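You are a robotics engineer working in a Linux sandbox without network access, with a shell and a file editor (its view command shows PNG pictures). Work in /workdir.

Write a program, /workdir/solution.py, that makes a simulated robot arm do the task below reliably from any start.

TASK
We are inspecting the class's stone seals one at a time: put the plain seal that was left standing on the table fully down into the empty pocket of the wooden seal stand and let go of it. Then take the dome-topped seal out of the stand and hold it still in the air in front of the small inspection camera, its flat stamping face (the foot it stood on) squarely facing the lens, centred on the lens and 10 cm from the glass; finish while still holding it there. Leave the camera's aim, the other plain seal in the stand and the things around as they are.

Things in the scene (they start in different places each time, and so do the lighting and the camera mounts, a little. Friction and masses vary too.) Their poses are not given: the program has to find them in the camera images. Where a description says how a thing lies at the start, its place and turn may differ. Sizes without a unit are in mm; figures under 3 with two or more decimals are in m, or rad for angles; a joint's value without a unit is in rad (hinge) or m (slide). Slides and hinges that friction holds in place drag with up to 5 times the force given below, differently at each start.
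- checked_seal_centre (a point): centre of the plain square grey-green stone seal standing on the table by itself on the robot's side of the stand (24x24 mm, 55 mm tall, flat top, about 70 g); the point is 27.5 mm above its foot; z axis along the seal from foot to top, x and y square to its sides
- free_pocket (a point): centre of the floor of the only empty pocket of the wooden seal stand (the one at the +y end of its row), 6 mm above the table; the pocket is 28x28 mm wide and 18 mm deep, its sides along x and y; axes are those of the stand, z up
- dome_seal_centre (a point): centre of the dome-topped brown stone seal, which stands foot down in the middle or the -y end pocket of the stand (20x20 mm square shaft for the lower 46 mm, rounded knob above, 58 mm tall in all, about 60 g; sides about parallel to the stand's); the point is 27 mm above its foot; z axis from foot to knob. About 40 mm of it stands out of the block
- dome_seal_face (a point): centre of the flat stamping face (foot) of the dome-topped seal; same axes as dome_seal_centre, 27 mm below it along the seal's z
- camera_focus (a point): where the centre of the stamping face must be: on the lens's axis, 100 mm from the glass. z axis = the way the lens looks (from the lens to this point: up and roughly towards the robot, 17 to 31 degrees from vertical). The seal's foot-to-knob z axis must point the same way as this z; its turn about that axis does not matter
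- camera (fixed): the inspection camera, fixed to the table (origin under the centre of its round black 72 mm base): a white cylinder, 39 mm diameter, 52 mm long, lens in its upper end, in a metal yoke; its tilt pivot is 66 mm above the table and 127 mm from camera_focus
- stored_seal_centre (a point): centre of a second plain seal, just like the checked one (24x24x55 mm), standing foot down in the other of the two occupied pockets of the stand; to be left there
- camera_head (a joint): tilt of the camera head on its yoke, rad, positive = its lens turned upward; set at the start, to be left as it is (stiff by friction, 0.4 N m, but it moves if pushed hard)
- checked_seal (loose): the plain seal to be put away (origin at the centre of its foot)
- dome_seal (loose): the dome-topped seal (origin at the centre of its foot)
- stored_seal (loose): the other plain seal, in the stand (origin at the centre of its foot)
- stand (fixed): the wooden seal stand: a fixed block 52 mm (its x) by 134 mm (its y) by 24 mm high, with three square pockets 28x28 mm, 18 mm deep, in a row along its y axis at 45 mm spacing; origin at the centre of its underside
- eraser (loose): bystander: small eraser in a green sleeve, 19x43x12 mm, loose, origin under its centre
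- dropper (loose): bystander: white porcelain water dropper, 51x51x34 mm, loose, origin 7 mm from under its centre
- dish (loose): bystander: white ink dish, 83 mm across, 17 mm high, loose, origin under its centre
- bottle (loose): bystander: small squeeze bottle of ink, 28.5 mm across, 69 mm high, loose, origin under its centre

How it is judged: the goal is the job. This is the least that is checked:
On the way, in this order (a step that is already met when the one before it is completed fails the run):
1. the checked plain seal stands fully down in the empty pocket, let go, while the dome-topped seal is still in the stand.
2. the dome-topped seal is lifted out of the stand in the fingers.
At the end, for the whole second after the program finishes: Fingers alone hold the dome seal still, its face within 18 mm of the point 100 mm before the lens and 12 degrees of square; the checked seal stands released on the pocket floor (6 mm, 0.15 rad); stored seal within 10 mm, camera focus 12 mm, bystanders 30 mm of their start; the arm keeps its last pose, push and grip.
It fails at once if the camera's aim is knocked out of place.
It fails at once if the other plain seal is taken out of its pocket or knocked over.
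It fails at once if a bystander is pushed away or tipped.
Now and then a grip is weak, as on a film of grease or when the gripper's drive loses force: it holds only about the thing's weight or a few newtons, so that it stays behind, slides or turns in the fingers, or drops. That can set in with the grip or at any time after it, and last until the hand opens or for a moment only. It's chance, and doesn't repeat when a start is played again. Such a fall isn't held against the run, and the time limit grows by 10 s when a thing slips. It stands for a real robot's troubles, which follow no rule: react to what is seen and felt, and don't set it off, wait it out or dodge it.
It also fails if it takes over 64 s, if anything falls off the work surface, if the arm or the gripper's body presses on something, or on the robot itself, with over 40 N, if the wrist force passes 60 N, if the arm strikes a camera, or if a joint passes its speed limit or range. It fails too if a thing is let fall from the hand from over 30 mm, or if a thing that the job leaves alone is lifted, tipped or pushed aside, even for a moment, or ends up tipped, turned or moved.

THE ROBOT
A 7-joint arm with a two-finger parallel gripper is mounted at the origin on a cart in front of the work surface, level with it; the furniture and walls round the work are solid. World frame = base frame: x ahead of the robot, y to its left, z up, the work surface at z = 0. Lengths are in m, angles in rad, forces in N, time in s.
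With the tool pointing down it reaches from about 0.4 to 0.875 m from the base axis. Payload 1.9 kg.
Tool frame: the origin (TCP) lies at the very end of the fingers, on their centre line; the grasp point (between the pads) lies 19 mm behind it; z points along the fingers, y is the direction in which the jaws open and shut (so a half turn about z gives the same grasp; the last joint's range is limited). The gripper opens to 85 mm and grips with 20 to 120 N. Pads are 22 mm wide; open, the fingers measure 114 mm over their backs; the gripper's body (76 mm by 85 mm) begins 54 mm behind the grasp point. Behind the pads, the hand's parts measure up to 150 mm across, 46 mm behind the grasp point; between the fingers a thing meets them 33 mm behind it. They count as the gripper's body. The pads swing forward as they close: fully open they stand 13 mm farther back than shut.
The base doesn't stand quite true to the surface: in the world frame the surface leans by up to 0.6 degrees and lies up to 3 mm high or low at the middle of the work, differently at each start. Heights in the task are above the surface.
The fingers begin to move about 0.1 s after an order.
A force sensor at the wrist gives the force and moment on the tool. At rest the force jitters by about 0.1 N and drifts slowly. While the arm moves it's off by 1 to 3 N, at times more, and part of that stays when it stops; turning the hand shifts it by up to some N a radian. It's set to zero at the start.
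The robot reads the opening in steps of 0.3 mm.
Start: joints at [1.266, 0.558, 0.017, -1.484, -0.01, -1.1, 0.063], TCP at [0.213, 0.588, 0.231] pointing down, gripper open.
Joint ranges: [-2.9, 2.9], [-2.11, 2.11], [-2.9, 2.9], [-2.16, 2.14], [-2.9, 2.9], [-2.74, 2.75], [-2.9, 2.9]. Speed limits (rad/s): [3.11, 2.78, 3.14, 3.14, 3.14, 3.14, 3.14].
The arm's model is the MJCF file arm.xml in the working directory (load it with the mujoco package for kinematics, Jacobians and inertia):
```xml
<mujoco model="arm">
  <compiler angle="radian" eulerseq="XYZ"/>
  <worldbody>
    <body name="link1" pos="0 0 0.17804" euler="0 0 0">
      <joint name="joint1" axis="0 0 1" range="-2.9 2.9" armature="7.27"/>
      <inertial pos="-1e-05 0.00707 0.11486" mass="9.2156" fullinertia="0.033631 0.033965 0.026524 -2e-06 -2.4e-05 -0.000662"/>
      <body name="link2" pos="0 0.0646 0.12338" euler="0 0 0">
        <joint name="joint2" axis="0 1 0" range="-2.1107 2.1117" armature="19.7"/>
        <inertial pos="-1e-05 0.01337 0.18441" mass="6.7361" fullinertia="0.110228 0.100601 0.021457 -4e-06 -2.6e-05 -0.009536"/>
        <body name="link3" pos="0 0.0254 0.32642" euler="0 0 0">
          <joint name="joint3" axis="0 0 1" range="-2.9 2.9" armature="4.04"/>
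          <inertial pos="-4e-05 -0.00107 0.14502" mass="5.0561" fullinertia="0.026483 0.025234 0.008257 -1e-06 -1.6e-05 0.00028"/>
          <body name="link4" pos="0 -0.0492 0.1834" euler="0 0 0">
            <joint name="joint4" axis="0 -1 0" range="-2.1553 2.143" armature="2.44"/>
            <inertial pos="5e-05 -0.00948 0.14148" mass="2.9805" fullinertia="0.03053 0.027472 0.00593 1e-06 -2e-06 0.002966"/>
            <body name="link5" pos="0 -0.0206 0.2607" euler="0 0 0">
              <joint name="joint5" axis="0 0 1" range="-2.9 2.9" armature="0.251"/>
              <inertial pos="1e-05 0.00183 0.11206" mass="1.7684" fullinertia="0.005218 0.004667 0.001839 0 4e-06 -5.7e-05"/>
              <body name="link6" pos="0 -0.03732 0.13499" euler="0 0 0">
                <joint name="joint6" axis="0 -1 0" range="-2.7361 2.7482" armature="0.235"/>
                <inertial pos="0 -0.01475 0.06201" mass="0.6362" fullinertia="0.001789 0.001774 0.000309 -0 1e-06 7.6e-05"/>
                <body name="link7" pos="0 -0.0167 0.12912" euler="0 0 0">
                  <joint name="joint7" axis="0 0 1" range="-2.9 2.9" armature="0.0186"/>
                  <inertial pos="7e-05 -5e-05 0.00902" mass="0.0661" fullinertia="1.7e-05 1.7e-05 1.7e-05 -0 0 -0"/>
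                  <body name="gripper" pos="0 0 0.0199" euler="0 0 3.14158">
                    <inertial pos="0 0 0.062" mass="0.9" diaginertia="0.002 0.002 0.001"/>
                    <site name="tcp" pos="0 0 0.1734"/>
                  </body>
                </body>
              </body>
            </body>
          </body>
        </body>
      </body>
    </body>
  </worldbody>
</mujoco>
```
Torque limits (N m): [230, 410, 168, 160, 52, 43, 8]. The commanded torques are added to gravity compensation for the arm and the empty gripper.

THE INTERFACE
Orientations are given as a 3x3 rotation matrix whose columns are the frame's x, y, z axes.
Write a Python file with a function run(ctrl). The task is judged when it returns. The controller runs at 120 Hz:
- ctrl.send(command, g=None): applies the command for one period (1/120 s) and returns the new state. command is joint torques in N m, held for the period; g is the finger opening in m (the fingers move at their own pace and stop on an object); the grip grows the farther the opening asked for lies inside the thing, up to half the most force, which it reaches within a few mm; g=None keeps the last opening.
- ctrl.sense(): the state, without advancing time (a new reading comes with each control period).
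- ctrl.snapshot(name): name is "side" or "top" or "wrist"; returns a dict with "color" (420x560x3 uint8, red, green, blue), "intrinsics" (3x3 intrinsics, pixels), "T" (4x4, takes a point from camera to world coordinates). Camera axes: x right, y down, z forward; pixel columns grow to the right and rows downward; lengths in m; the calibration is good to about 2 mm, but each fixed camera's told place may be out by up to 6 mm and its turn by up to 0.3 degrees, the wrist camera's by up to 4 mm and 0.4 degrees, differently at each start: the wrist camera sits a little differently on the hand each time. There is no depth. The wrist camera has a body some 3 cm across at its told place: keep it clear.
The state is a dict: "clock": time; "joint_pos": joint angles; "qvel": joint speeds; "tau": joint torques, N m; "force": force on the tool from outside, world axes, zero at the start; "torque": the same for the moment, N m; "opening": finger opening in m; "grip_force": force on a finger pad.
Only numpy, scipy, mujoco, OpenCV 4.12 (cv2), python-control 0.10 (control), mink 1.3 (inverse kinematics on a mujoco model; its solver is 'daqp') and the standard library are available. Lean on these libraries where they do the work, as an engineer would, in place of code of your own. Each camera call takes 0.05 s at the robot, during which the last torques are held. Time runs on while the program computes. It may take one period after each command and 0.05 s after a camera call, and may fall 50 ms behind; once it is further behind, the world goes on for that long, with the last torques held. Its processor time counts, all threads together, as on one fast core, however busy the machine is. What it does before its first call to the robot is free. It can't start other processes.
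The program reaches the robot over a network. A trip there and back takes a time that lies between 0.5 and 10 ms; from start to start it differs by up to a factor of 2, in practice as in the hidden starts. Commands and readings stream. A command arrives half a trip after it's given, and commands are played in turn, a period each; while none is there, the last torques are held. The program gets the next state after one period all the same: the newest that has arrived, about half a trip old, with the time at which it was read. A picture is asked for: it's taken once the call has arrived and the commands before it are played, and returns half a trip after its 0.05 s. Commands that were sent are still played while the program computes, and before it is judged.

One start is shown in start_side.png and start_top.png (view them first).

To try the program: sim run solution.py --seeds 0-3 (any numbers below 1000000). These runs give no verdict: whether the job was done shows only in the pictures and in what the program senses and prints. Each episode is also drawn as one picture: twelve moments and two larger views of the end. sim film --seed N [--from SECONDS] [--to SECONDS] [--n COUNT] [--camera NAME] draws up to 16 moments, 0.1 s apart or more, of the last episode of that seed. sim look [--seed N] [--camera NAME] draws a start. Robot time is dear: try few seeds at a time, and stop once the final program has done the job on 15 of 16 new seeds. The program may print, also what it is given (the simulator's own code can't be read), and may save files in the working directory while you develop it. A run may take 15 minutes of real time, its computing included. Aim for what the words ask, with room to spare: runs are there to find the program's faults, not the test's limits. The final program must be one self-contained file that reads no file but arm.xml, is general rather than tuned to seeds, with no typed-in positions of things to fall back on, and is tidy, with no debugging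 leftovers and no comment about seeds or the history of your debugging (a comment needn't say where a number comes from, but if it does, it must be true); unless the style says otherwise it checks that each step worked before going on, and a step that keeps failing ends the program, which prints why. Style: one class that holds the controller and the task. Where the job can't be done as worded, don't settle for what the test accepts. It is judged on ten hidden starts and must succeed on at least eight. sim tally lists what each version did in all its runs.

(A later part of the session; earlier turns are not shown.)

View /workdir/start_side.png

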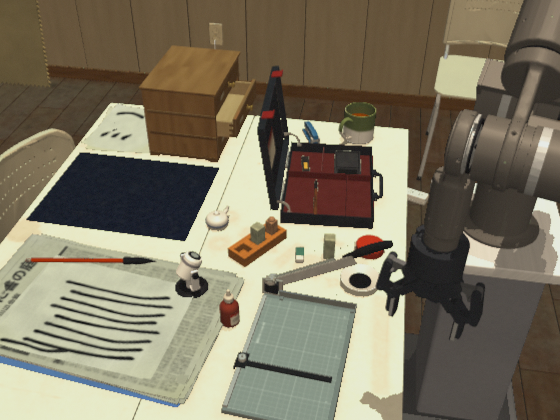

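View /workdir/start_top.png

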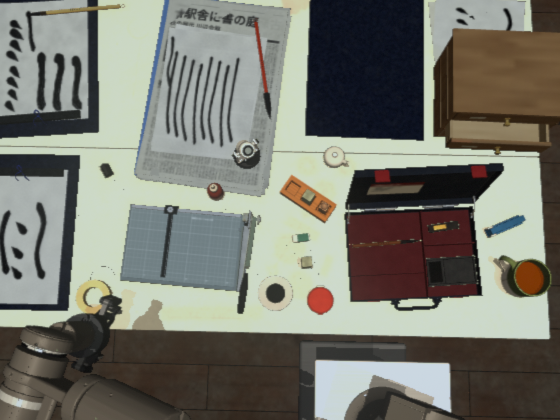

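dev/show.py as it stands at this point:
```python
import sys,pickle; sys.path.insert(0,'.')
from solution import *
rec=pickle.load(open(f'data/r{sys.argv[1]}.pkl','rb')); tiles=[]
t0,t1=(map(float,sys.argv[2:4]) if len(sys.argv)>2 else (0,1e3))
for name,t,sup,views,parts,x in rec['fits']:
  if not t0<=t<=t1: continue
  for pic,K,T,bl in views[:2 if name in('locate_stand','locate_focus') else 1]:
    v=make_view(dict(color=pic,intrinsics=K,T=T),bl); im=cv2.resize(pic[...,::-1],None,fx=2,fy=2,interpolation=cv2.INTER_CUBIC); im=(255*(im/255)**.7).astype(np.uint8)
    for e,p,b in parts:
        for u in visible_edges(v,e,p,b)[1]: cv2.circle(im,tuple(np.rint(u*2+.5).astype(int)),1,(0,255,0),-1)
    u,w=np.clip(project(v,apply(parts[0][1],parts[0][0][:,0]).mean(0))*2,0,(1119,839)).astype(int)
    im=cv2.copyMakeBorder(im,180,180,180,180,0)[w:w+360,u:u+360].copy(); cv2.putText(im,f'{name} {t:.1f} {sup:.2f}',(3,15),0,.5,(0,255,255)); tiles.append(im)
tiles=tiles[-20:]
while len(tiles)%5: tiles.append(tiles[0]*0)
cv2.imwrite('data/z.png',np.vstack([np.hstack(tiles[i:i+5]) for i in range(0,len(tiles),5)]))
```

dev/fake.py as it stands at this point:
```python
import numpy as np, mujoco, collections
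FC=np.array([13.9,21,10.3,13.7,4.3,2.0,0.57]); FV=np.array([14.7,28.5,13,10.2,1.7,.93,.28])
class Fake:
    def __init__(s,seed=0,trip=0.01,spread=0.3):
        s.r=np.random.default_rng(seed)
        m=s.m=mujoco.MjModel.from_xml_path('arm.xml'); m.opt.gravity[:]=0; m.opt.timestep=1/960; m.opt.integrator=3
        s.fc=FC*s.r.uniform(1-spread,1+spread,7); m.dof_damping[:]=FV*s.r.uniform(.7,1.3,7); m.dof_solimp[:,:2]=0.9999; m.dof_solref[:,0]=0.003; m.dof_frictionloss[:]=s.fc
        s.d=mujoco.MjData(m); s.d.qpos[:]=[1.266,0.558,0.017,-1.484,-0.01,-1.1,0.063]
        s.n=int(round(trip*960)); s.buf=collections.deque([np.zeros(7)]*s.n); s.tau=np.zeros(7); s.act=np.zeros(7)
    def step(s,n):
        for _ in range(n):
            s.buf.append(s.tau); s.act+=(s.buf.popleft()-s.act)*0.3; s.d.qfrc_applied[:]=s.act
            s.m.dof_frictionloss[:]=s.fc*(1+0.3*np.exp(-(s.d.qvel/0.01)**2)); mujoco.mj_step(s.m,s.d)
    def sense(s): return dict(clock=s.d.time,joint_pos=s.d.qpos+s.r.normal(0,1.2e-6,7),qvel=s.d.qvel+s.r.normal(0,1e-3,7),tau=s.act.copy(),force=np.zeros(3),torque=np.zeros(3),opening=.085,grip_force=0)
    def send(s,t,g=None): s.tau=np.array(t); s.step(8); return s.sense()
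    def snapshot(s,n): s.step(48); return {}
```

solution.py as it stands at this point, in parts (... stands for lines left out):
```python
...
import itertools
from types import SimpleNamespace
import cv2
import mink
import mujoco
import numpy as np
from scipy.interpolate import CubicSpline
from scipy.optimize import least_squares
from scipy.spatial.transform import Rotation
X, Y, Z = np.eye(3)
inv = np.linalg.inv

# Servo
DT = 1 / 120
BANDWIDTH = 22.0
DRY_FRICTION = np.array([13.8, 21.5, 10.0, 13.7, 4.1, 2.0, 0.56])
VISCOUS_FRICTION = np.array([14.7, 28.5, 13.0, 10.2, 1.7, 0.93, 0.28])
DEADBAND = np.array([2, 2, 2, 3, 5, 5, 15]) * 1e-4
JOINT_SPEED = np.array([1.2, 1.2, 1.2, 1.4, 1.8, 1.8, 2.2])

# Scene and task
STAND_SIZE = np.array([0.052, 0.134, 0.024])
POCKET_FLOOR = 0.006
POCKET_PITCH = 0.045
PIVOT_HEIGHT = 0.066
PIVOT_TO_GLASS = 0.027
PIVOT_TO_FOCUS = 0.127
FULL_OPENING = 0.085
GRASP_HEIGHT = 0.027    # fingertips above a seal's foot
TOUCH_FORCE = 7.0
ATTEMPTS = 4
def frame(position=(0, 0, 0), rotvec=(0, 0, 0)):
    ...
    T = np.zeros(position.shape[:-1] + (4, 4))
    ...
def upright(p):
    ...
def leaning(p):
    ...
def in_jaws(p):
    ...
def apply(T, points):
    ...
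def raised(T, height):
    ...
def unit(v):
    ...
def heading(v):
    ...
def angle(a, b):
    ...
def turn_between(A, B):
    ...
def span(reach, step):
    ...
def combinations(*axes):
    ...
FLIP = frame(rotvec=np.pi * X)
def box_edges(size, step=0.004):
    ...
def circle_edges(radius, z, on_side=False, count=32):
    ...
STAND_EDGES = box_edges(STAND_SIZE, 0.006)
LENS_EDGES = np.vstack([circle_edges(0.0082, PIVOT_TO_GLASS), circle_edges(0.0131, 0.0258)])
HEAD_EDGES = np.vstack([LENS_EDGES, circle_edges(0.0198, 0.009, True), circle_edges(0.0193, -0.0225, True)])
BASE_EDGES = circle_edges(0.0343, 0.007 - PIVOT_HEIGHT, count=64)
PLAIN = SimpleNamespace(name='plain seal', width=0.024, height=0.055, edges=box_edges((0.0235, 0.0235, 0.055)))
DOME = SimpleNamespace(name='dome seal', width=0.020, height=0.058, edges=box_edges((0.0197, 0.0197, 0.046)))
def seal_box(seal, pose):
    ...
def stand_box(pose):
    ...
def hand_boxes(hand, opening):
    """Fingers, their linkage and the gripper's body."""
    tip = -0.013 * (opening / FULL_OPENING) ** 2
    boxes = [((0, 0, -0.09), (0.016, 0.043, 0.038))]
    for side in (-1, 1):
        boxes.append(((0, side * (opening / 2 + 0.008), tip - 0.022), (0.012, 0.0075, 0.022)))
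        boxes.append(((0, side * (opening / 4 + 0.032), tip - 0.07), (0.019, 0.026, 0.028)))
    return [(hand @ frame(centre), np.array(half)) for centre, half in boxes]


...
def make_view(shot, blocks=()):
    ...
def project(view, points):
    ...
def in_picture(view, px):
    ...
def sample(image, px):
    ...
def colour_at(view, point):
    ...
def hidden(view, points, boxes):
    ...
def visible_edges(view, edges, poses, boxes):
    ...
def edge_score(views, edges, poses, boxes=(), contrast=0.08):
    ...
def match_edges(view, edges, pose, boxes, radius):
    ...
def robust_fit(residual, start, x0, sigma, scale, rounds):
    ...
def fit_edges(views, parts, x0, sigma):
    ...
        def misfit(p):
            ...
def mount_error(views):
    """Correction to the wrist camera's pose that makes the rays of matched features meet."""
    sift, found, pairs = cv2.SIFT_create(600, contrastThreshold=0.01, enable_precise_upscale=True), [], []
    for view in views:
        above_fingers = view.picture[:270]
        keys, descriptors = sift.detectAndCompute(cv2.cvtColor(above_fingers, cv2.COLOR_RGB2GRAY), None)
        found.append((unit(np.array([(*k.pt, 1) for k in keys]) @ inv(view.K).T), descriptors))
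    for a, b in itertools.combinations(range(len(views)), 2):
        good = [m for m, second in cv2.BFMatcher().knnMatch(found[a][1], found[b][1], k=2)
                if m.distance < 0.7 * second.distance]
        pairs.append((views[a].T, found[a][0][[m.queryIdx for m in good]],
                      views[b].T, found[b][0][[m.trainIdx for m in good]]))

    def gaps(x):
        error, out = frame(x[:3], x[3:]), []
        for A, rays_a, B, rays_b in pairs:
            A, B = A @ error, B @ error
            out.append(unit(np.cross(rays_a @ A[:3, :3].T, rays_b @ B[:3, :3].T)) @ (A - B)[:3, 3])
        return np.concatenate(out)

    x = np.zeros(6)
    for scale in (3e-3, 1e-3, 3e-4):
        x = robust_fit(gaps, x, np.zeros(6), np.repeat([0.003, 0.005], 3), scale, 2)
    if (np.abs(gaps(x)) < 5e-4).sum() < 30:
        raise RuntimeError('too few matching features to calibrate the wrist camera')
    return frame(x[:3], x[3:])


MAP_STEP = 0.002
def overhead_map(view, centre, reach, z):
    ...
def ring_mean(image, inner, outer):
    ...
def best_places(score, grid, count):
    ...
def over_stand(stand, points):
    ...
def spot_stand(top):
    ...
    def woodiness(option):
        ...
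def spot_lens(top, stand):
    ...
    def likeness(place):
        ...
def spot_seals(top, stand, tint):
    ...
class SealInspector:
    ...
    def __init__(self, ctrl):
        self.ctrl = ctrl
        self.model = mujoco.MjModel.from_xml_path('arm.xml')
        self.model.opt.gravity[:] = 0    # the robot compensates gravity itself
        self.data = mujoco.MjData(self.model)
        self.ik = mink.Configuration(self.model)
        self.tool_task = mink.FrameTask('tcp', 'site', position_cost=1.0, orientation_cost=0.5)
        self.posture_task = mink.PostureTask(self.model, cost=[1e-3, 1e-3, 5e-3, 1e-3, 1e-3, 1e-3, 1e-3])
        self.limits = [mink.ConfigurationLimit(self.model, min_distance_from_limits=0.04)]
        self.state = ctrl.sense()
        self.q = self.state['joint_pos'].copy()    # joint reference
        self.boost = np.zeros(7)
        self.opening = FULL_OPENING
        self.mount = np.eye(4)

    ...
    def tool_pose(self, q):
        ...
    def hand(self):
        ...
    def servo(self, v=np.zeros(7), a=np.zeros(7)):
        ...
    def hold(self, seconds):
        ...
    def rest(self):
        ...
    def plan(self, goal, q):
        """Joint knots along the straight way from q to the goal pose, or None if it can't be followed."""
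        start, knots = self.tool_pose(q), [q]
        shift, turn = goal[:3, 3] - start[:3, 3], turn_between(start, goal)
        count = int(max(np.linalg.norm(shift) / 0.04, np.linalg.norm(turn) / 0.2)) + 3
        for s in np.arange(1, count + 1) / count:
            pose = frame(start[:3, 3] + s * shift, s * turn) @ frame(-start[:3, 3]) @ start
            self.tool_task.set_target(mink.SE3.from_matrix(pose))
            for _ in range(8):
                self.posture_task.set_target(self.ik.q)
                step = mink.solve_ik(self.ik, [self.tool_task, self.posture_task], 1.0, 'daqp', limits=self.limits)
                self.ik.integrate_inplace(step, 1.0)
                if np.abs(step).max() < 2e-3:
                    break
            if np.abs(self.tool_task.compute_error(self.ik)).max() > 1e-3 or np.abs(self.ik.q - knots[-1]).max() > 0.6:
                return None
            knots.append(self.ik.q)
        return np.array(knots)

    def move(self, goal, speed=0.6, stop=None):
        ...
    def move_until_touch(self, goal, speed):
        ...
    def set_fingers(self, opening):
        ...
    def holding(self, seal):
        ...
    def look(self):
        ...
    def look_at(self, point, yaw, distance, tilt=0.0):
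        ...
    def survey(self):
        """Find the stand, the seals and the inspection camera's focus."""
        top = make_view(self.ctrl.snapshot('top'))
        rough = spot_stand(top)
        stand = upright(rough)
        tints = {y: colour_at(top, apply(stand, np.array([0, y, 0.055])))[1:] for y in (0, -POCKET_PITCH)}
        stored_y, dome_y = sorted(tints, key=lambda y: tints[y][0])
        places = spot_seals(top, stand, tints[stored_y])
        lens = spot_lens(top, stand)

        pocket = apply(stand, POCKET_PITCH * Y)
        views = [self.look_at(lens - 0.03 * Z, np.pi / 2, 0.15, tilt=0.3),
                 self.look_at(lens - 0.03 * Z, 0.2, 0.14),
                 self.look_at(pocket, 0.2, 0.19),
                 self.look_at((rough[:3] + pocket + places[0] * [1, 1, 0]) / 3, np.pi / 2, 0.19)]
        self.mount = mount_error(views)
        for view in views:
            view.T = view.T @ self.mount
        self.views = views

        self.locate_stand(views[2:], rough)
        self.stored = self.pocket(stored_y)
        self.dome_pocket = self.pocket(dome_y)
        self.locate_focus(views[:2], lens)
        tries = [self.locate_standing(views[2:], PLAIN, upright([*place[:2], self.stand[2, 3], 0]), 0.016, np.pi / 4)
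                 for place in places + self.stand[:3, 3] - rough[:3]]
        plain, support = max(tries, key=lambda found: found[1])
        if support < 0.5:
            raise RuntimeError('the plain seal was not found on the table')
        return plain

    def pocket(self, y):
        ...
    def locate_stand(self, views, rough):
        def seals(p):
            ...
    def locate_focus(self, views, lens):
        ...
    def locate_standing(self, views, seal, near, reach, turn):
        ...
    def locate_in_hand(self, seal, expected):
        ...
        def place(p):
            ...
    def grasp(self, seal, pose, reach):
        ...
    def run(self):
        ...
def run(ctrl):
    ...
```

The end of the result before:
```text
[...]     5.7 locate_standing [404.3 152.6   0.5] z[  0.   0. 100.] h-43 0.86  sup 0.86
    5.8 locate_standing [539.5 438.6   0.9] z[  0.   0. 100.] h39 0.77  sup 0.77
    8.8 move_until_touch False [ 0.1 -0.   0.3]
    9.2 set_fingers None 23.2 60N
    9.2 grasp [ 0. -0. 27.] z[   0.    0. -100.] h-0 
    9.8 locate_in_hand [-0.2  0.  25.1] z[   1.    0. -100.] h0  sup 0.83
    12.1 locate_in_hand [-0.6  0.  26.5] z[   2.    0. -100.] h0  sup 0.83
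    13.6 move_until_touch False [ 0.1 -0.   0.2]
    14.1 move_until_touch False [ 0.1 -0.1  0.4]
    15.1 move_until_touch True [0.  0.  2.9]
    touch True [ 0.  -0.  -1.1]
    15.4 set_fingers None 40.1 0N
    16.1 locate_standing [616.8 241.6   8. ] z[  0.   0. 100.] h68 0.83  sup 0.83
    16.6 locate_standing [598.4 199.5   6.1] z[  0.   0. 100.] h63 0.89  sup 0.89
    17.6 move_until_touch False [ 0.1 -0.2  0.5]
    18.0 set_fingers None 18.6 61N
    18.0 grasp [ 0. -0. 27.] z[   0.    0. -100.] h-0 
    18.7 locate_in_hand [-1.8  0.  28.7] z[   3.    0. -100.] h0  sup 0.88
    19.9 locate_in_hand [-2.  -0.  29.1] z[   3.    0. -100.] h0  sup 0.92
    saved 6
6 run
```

```bash
cd /workdir; python dev/show.py 1; sim film --seed 4 --from 6.5 --to 14 --n 8; python - <<'E'
import pickle,numpy as np
np.set_printoptions(precision=2,suppress=True,linewidth=150)
L=np.array(pickle.load(open('data/r4.pkl','rb'))['log'])
print(L[::60,:8])
E
```

View /workdir/data/z.png

```text
picture: /workdir/pics/part_0_4.png
[[ 0.35  1.27  0.56  0.02 -1.48 -0.01 -1.1   0.06]
 [ 0.85  1.21  0.57  0.02 -1.48 -0.01 -1.12 -0.02]
 [ 1.35  0.97  0.64  0.02 -1.38 -0.07 -1.23 -0.35]
 [ 1.85  0.72  0.81  0.02 -1.09 -0.18 -1.4  -0.71]
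 [ 2.35  0.6   0.97  0.02 -0.81 -0.26 -1.54 -0.92]
 [ 2.9   0.59  0.98  0.03 -0.78 -0.26 -1.55 -0.9 ]
 [ 3.4   0.49  0.84  0.01 -1.04 -0.06 -1.34 -0.06]
 [ 3.95  0.46  0.76  0.   -1.2  -0.   -1.19  0.26]
 [ 4.45  0.48  0.55 -0.   -1.62  0.   -0.97  0.28]
 [ 5.01  0.48  0.53 -0.   -1.66  0.   -0.95  0.15]
 [ 5.51  0.44  0.48  0.02 -1.74 -0.01 -0.92 -0.79]
 [ 6.88  0.43  0.47  0.02 -1.76 -0.01 -0.91 -1.11]
 [ 7.38  0.43  0.47  0.02 -1.78 -0.01 -0.9  -1.14]
 [ 7.88  0.44  0.45  0.03 -1.84 -0.01 -0.85 -1.24]
 [ 8.38  0.46  0.44  0.03 -1.95 -0.02 -0.76 -1.41]
 [ 8.88  0.48  0.43  0.04 -2.06 -0.02 -0.66 -1.59]
 [ 9.38  0.55  0.44 -0.02 -2.12  0.01 -0.59 -1.77]
 [ 9.88  0.65  0.47 -0.14 -2.11  0.12 -0.57 -1.92]
 [10.43  0.68  0.52 -0.18 -2.11  0.17 -0.52 -1.98]
 [10.93  0.7   0.59 -0.2  -2.11  0.25 -0.46 -2.06]
 [11.43  0.7   0.65 -0.21 -2.11  0.32 -0.41 -2.13]
 [11.93  0.71  0.56 -0.22 -2.11  0.24 -0.5  -2.05]
 [12.47  0.72  0.49 -0.22 -2.09  0.19 -0.58 -1.99]
 [12.97  0.68  0.59 -0.23 -1.88  0.2  -0.69 -1.68]
 [13.47  0.64  0.72 -0.24 -1.59  0.21 -0.85 -1.27]
 [13.97  0.64  0.78 -0.24 -1.57  0.23 -0.82 -1.24]
 [14.53  0.64  0.81 -0.24 -1.58  0.24 -0.78 -1.25]
 [15.03  0.64  0.82 -0.24 -1.58  0.25 -0.77 -1.25]
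 [15.53  0.64  0.83 -0.24 -1.58  0.25 -0.76 -1.26]
 [16.02  0.64  0.83 -0.24 -1.59  0.25 -0.75 -1.26]
 [16.52  0.64  0.84 -0.23 -1.59  0.26 -0.74 -1.26]
 [17.02  0.64  0.85 -0.23 -1.59  0.26 -0.74 -1.27]
 [17.52  0.64  0.85 -0.23 -1.59  0.26 -0.74 -1.27]
 [18.02  0.64  0.75 -0.24 -1.56  0.22 -0.86 -1.23]
 [18.57  0.52  0.7  -0.24 -1.65  0.21 -0.82 -1.36]
 [19.13  0.51  0.74 -0.24 -1.68  0.23 -0.76 -1.35]
 [19.63  0.51  0.79 -0.24 -1.69  0.26 -0.7  -1.38]
 [20.13  0.51  0.81 -0.24 -1.69  0.27 -0.68 -1.39]
 [20.63  0.51  0.71 -0.24 -1.67  0.22 -0.8  -1.34]
 [21.18  0.52  0.68 -0.24 -1.65  0.21 -0.82 -1.33]
 [21.68  0.58  0.65 -0.24 -1.55  0.21 -0.8  -1.28]
 [22.18  0.62  0.64 -0.24 -1.46  0.21 -0.78 -1.25]
 [22.73  0.63  0.64 -0.24 -1.46  0.21 -0.78 -1.25]]
```

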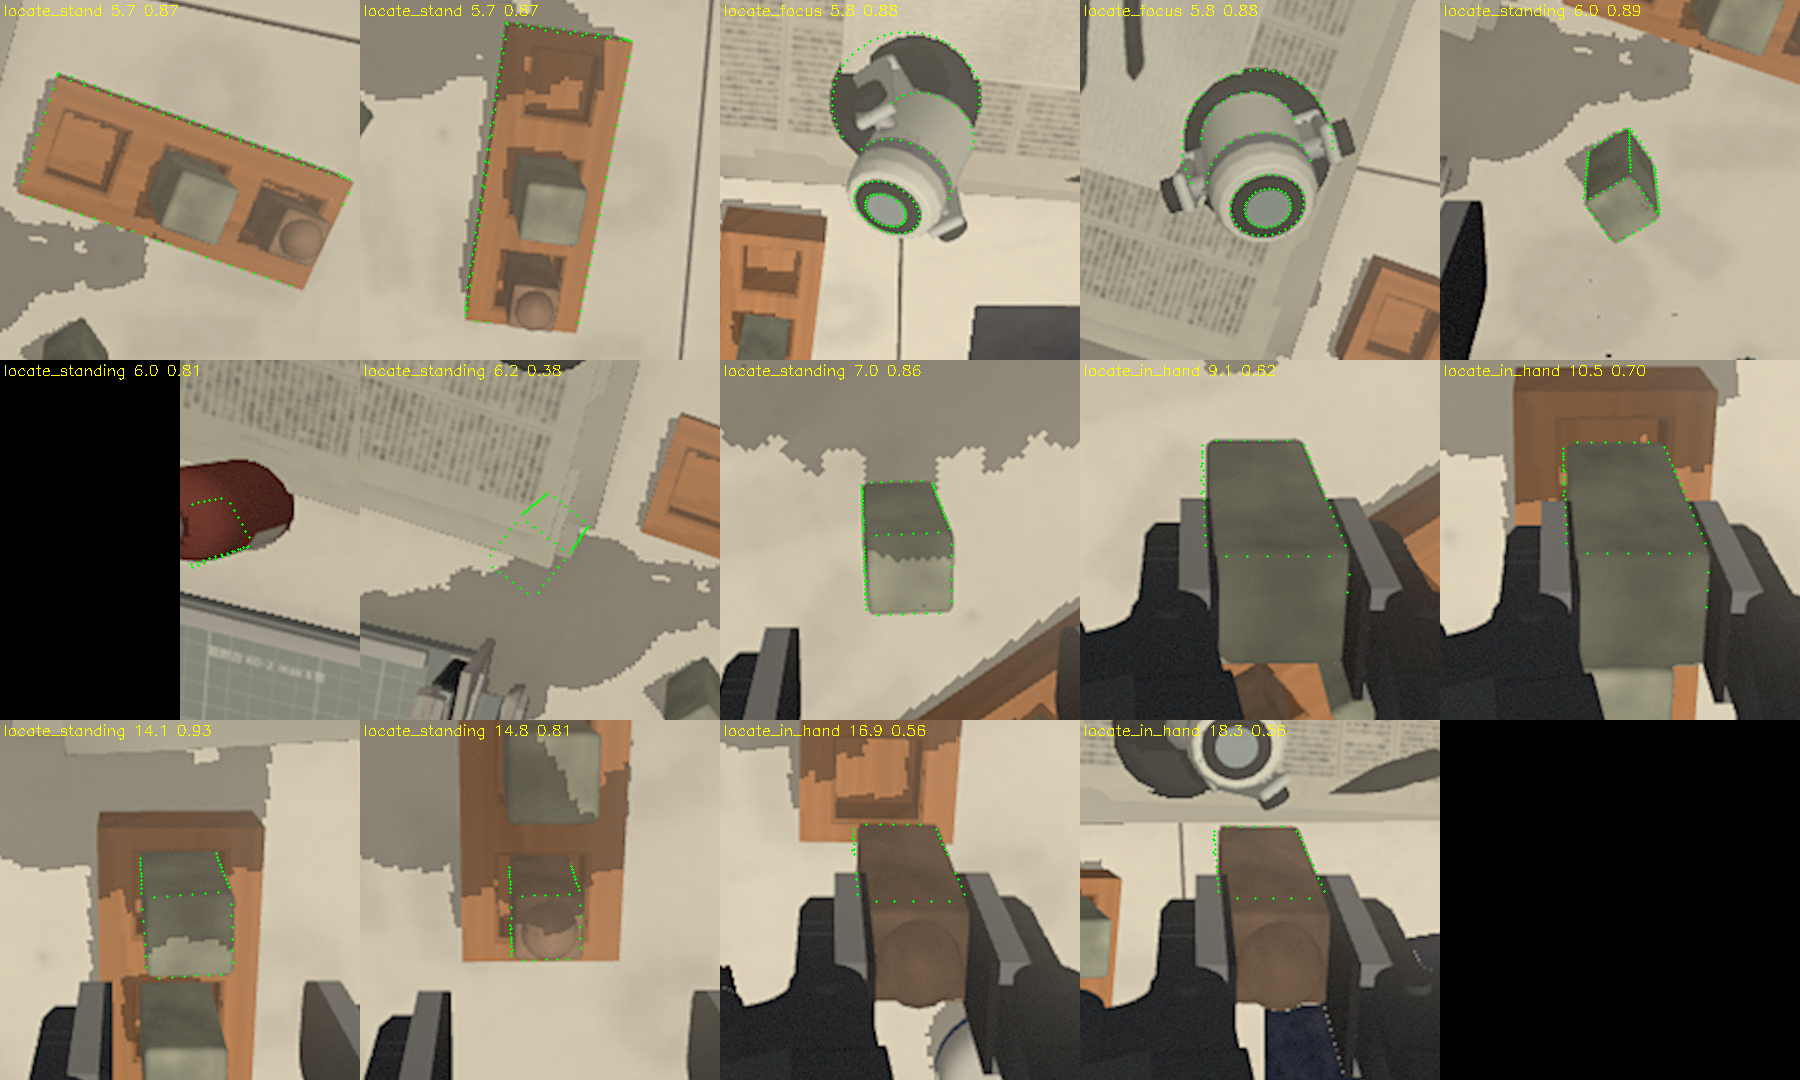

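View /workdir/pics/part_0_4.png

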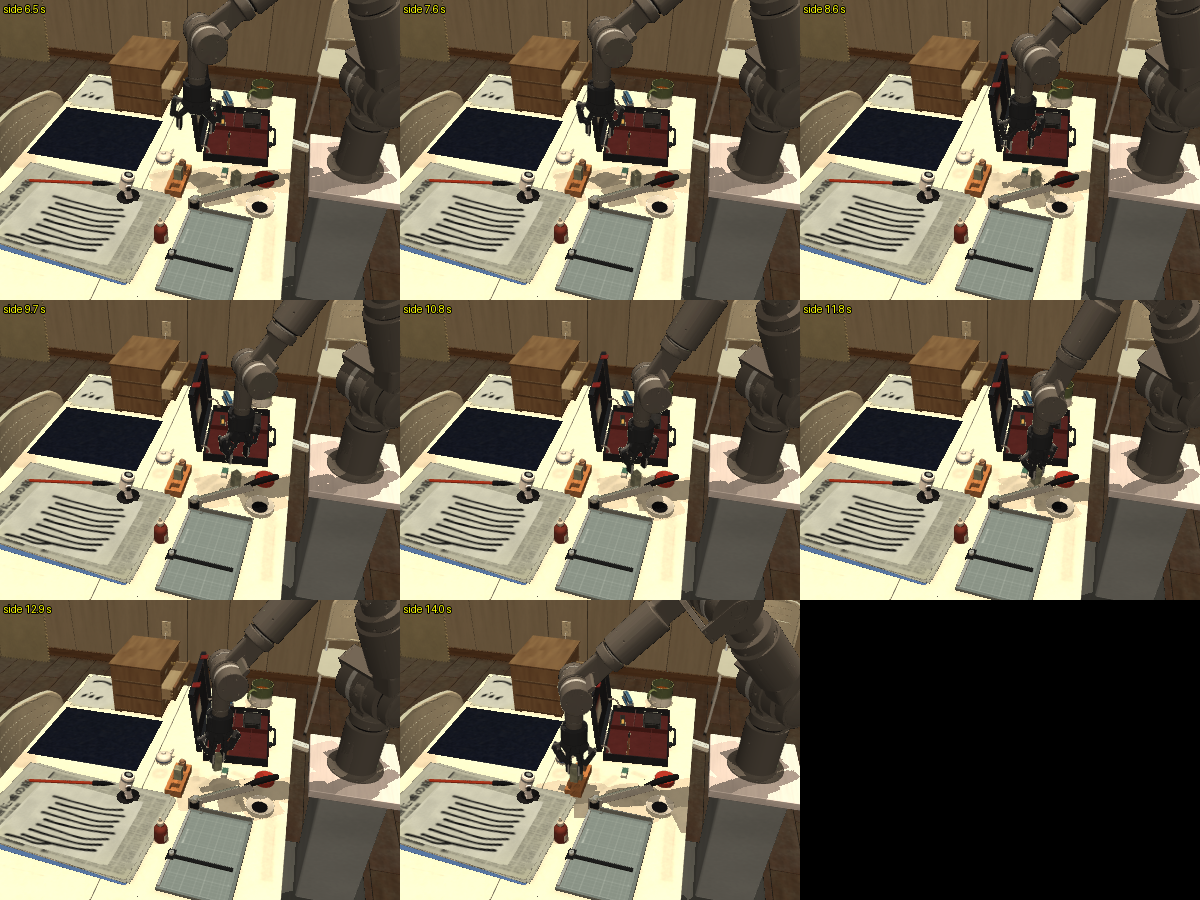

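```bash
cd /workdir; cat > dev/t6.py <<'E'
import sys;sys.path[:0]=['.','dev']
import solution as S
from solution import *; import pickle,time,glob
np.set_printoptions(precision=1,suppress=True,linewidth=170)
sc=cv2.SIFT_create
f=lambda r:np.r_[r[:3,3],turn_between(np.eye(4),r)]*1e3
for i in range(7):
    sh=[s for s in pickle.load(open(f'data/r{i}.pkl','rb'))['shots'] if s['name']=='wrist']; W=[make_view(s) for s in sh]
    old=[make_view(s) for s in pickle.load(open(f'data/s{i}.pkl','rb'))[0][2:]]
    out=[]
    for n,V in ((0,W[:5]+old),(600,W[:4]),(0,W[:4]),(0,W[:5])):
        cv2.SIFT_create=lambda a,**k:sc(n,**k); t=time.time(); out.append(f(mount_error(V))); t=time.time()-t
    print(out[0],*[o-out[0] for o in out[1:]],t)
from fake import Fake
s=SealInspector(Fake(0,.01,0))
for q3 in (0,-.3,-.5,-.8):
  for z in (.012,.03,.1):
    best=[]
    def r(x):
        q=np.array([x[0],x[1],q3,-2.1,x[2],x[3],0]); T=s.tool_pose(q); return [T[1,3],T[2,3]-z,T[0,2],T[1,2]]
    x=least_squares(r,[0,.6,0,-.5]).x; print(q3,z,s.tool_pose(np.array([x[0],x[1],q3,-2.1,x[2],x[3],0]))[0,3].round(3),x)
E
python dev/t6.py
```

```text
[-2.5 -3.1  0.7  1.2  5.5  4.4] [ 0.7 -1.1  0.2 -2.8 -2.  -0.7] [ 0.6 -1.   0.1 -2.8 -1.7 -0.6] [ 0.7 -1.   0.1 -2.7 -2.  -0.6] 0.43450474739074707
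[ 2.2 -2.5  0.4  1.5  1.1  3.3] [ 2.7  1.5  0.7  5.2 -7.9 -0.4] [ 1.7  0.3  0.6  1.4 -5.  -0.6] [ 1.5  0.2  0.5  1.1 -4.2 -0.5] 0.47832536697387695
[-1.4 -3.8 -1.  -0.4 -0.5 -2.1] [-0.   0.3 -0.1  0.6  0.2 -0.1] [-0.  -0.1 -0.3 -0.5  0.  -0.2] [-0.2 -0.1 -0.3 -0.5  0.5 -0.1] 0.4663422107696533
[-1.1 -1.3  2.1  1.   3.3  2.1] [ 0.9  1.8  0.7  6.1 -2.4 -0.2] [ 0.3  0.8  0.4  2.6 -0.9  0.3] [ 0.6  0.8  0.5  3.  -1.6  0.2] 0.5580947399139404
[-0.7  0.7 -2.7  1.4  1.2  5. ] [-0.1 -1.9 -1.1 -6.6  0.2 -1.5] [-0.2 -0.4 -0.3 -1.3  0.5 -0.4] [-0.5 -0.4 -0.4 -1.4  1.2 -0.2] 0.4476163387298584
[-1.8  2.  -0.5 -0.8  0.9 -2.1] [ 0.5  0.1 -0.1  0.2 -1.3 -0.2] [ 0.3  0.  -0.1  0.  -0.9 -0.2] [ 0.3 -0.2 -0.2 -0.8 -1.  -0.3] 0.6550052165985107
[-2.2 -2.1  2.9  0.4  2.6  3.3] [ 0.4  0.4 -0.4  0.9 -1.1 -0.3] [ 0.3  0.5 -0.   1.4 -0.7 -0.1] [ 0.1  0.4 -0.1  1.  -0.3 -0.1] 0.4652435779571533
0 0.012 0.461 [ 0.1  0.7 -0.  -0.4]
0 0.03 0.46 [ 0.1  0.6 -0.  -0.4]
0 0.1 0.446 [ 0.1  0.5  0.  -0.6]
-0.3 0.012 0.416 [ 0.3  0.7  0.5 -0.4]
-0.3 0.03 0.417 [ 0.3  0.7  0.5 -0.4]
-0.3 0.1 0.412 [ 0.3  0.5  0.3 -0.6]
-0.5 0.012 0.391 [ 0.4  0.8  0.8 -0.5]
-0.5 0.03 0.392 [ 0.4  0.7  0.8 -0.5]
-0.5 0.1 0.39 [ 0.5  0.6  0.5 -0.6]
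-0.8 0.012 0.366 [ 0.6  0.9  1.2 -0.7]
-0.8 0.03 0.366 [ 0.6  0.9  1.1 -0.7]
-0.8 0.1 0.361 [ 0.6  0.7  0.8 -0.7]
```

```bash
cd /workdir; cat > dev/t7.py <<'E'
import sys;sys.path[:0]=['.','dev']
from solution import *; import pickle,time,glob
import matplotlib.pyplot as plt
def bare(view,stand):
    grid,colour=overhead_map(view,stand,0.12,0); c=colour[in_picture(view,project(view,grid))]
    ref=np.median(c[c[:,0]>=np.percentile(c[:,0],65)],axis=0)
    d=cv2.blur(view.colour,(3,3))-ref
    return cv2.erode(np.uint8((d[...,0]>-0.25)&(np.abs(d[...,1])<.035)&(np.abs(d[...,2])<.05)),np.ones((3,3)))
f,ax=plt.subplots(4,5,figsize=(20,14))
for n,i in enumerate((1,3,4,6)):
    V=pickle.load(open(f'data/s{i}.pkl','rb'))[0]
    sh=V[:2]+[s for s in pickle.load(open(f'data/r{i}.pkl','rb'))['shots'] if s['name']=='wrist'][:4]+V[2:4]; W=[make_view(s) for s in sh]
    c=spot_stand(W[0])[:3]; t=time.time()
    zs=np.arange(0.005,.3,.01); tk=span(.3,.006); P=combinations(c[0]+tk,c[1]+tk,zs); free=np.zeros(len(P),bool); B=[]
    for v in W:
        b=bare(v,c); B.append(b); px=project(v,P); ok=in_picture(v,px); u,w=px[ok].round().astype(int).T; free[ok]|=b[w,u]>0
    H=zs[0]-.005+.01*np.cumprod(~free.reshape(len(tk),len(tk),-1),-1).sum(-1); print(time.time()-t)
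    ax[n,0].imshow(H[::-1,::-1],vmax=.2,cmap='turbo',extent=(c[1]+.3,c[1]-.3,c[0]-.3,c[0]+.3))
    for k,j in enumerate((0,1,3,5)): im=W[j].picture.copy(); im[B[j]>0,2]=255; ax[n,k+1].imshow(im)
plt.tight_layout();plt.savefig('data/z2.png',dpi=95)
E
python dev/t7.py
cat > dev/p3.py <<'E'
import sys; sys.path.insert(0,'.')
from solution import *
def run(ctrl):
    s=SealInspector(ctrl); plain=s.survey()
    plain = max((plain @ frame(rotvec=k * np.pi / 2 * Z) for k in range(4)), key=lambda T: T[1, 0])
    held=s.grasp(PLAIN,plain,.002); s.move(raised(s.hand,.03)); s.move(s.hand@frame(rotvec=-.55*Y)); s.move(raised(s.hand,-.018)); s.set_fingers(.06); s.move(raised(s.hand,.1))
    p=plain[:3,3]; V=[s.look_at(p+[.03,0,0],1.57,.13),s.look_at(p+[.0,0.05,0],1.57,.13),s.look_at(p+[.06,0,0],.3,.13),s.look_at(p+[.02,-.03,0],1.57,.13)]
    cv2.imwrite('data/z.png',np.vstack([np.hstack([v.picture[...,::-1] for v in V[i:i+2]]) for i in (0,2)]))
E
sim run dev/p3.py --seeds 1
```

View /workdir/data/z2.png

View /workdir/data/z.png

```text
0.3287224769592285
0.16663861274719238
0.16617178916931152
0.19100117683410645
seed 1: ran (16.02 s, 0.53 s of it while the program computed)
  peaks (forces smoothed over 0.04 s; joint_speed as a share of its limit): {'wrist_N': 10.8, 'joint_speed': 0.68}
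seed 1 drawn, picture: /workdir/pics/film_16_1.png
1 run
```

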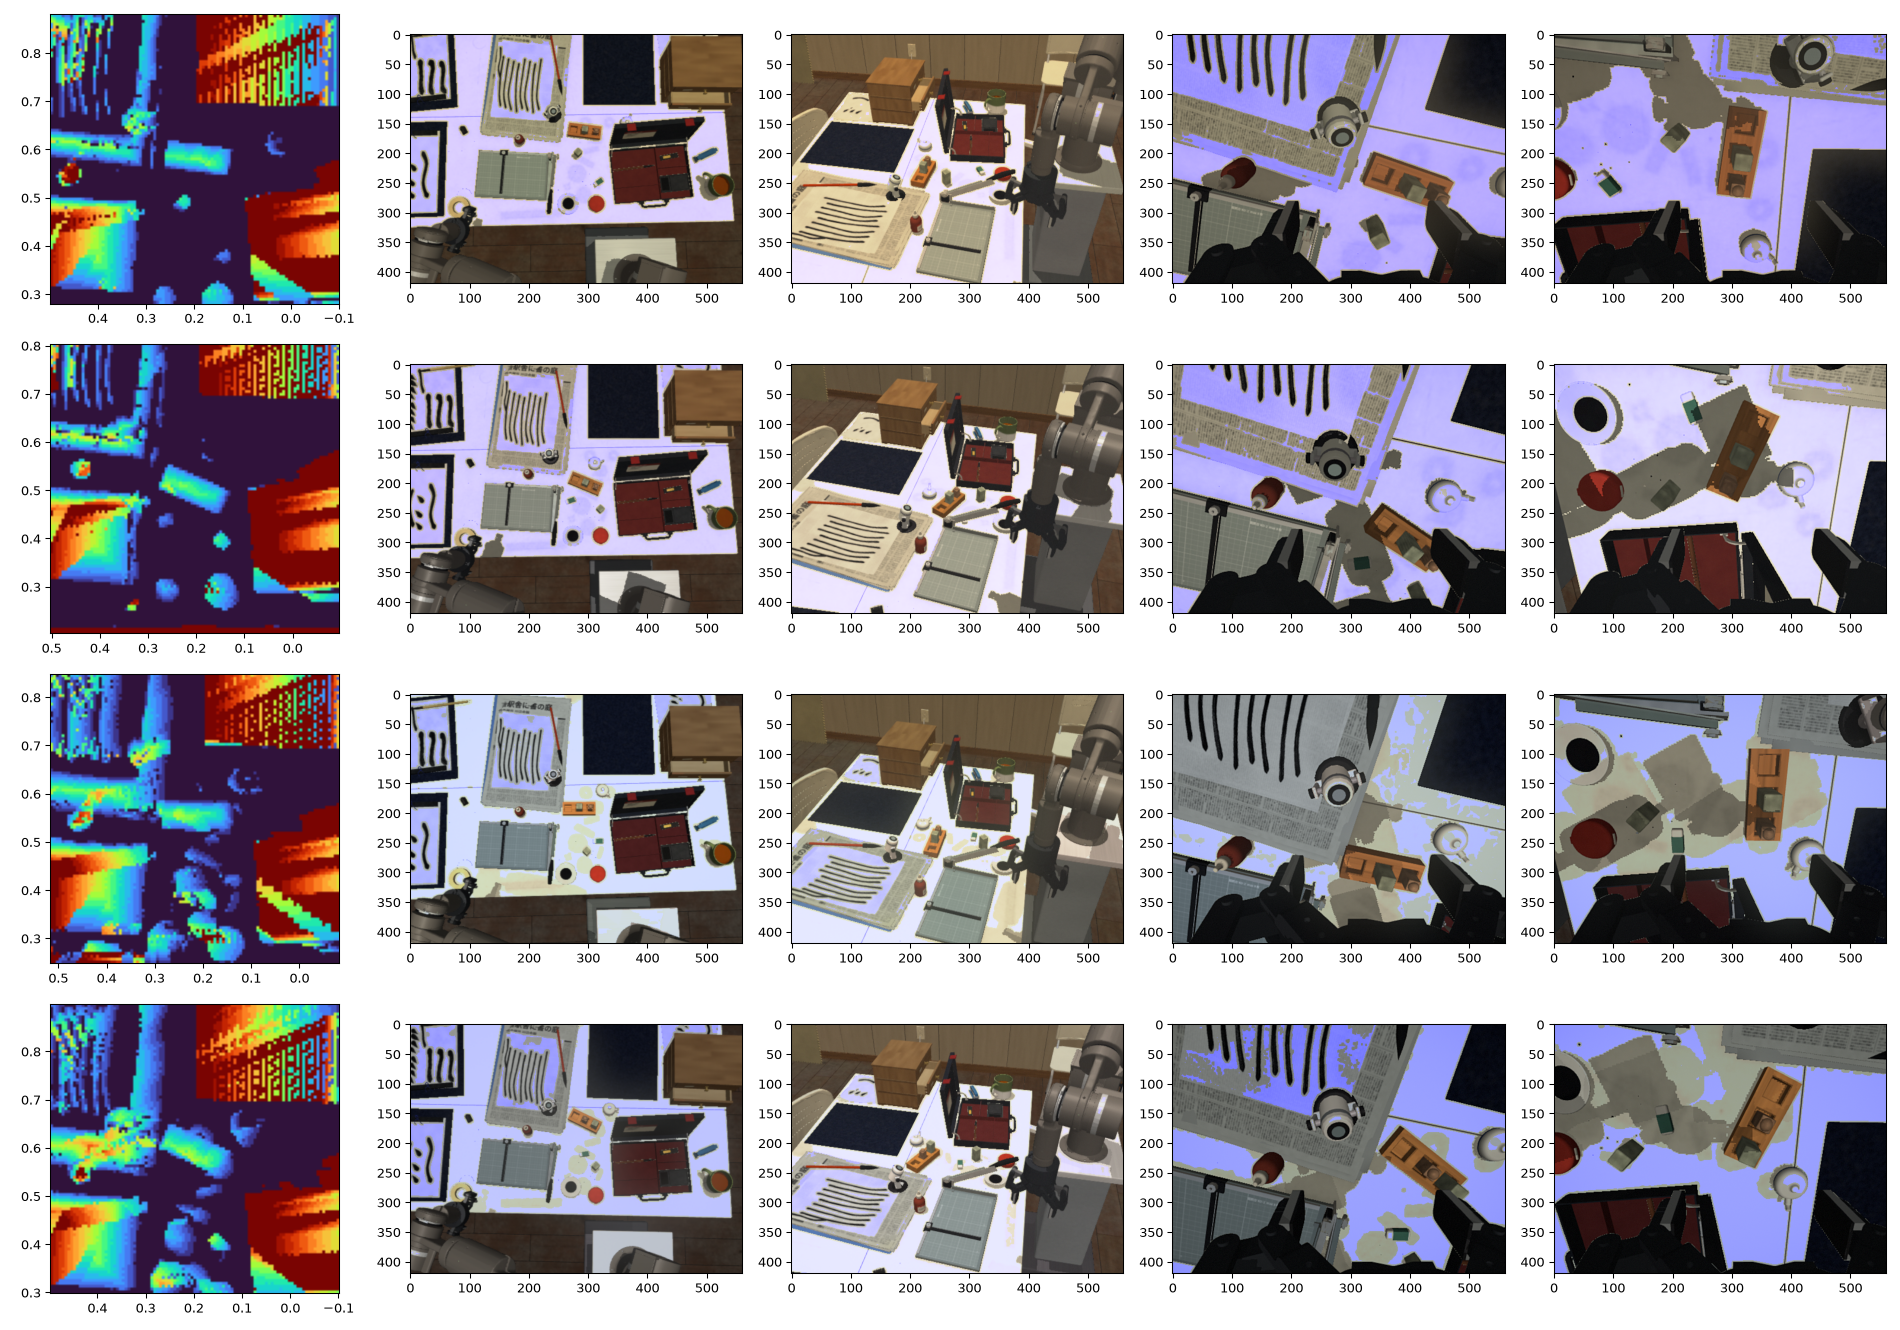

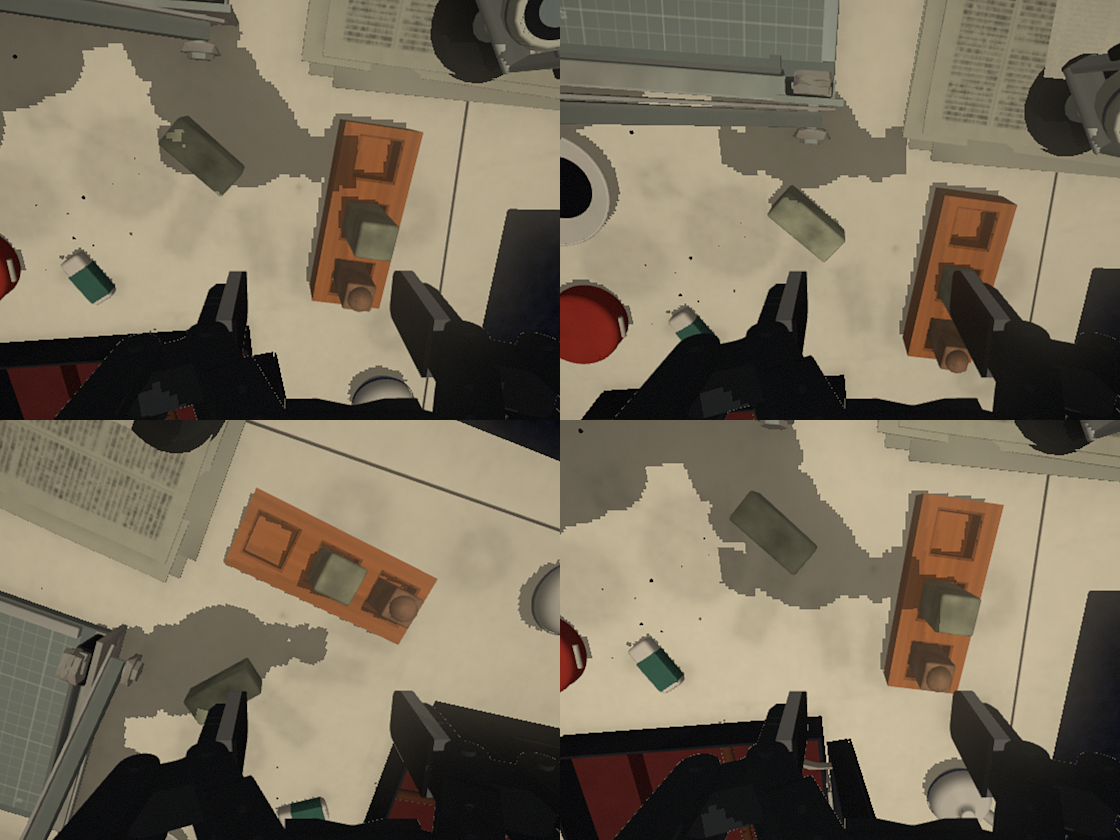

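```bash
cd /workdir; python - <<'E'
s=open('solution.py').read()
s=s.replace("cv2.SIFT_create(600, ","cv2.SIFT_create(")
s=s.replace("JOINT_SPEED =","ELBOW_SWIVEL = -0.5    # joint 3; lets the hand reach in close to the base\nJOINT_SPEED =")
s=s.replace("cost=[1e-3, 1e-3, 5e-3,","cost=[1e-3, 1e-3, 1e-2,")
s=s.replace("""        for s in np.arange(1, count + 1) / count:
""","""        swivel = np.clip(ELBOW_SWIVEL - q[2], -np.linalg.norm(shift), np.linalg.norm(shift))
        for s in np.arange(1, count + 1) / count:
""").replace("self.posture_task.set_target(self.ik.q)","self.posture_task.set_target(np.r_[self.ik.q[:2], q[2] + s * swivel, self.ik.q[3:]])")
s=s.replace("boxes = [((0, 0, -0.09), (0.016, 0.043, 0.038))]","boxes = [((0, 0, -0.1), (0.016, 0.043, 0.027))]").replace("side * (opening / 4 + 0.032), tip - 0.07), (0.019, 0.026, 0.028)","side * (opening / 4 + 0.036), tip - 0.07), (0.017, 0.024, 0.028)")
s=s.replace("""                 self.look_at(lens - 0.03 * Z, 0.2, 0.14),
""","""                 self.look_at(lens - 0.03 * Z, 0.2, 0.14),
                 self.look_at((lens + pocket) / 2, 1.2, 0.2),
""").replace("views[2:]","views[3:]")
open('solution.py','w').write(s)
E
cat > dev/p3.py <<'E'
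import sys,pickle; sys.path.insert(0,'.')
from solution import *
def run(ctrl):
    s=SealInspector(ctrl); plain=s.survey(); print(s.mount[:3,3]*1e3,turn_between(np.eye(4),s.mount)*1e3,s.q)
    plain = max((plain @ frame(rotvec=k * np.pi / 2 * Z) for k in range(4)), key=lambda T: T[1, 0])
    held=s.grasp(PLAIN,plain,.002); s.move(raised(s.hand,.03)); s.move(s.hand@frame(rotvec=-.55*Y)); s.move(raised(s.hand,-.018)); s.set_fingers(.06); s.move(raised(s.hand,.1))
    s.move(raised(s.dome_pocket @ frame(rotvec=np.pi / 2 * Z)@FLIP,.12))
    held=s.grasp(DOME, s.dome_pocket @ frame(rotvec=np.pi / 2 * Z), 0.004); s.move(raised(s.hand,.08))
    s.move(upright([.42,.22,.06,1.57])@frame(rotvec=.55*Y)@FLIP);s.move(raised(s.hand,-.025)); s.set_fingers(.06); s.move(raised(s.hand,.1)); s.opening=.085
    p=plain[:3,3]; V=[s.look_at(p+[-.03,0.02,0],1.57,.17),s.look_at(p+[.0,0.03,0],2.3,.13,.5),s.look_at(p+[0,0.03,0],-.7,.16,.4),s.look_at(p+[-.03,.02,0],.3,.17)]
    pickle.dump(([(v.picture,v.K,v.T,v.blocks) for v in V],s.stand),open('data/lying.pkl','wb'))
    cv2.imwrite('data/z.png',cv2.resize(np.vstack([np.hstack([v.picture[:300,:,::-1] for v in V[i:i+2]]) for i in (0,2)]),None,fx=1.7,fy=1.7,interpolation=cv2.INTER_CUBIC))
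E
sim run dev/p3.py --seeds 1
```

View /workdir/data/z.png

```text
seed 1: ran (24.97 s, 1.09 s of it while the program computed)
  peaks (forces smoothed over 0.04 s; joint_speed as a share of its limit): {'wrist_N': 13.29, 'joint_speed': 0.68}
  printed:
    [ 2.06605116 -2.43792497  0.27338228] [1.46207695 1.33468095 3.42578757] [ 0.68616052  0.72131578 -0.49998354 -1.45652461  0.37170981 -1.05855325
     -1.4627057 ]
seed 1 drawn, picture: /workdir/pics/film_17_1.png
1 run
```

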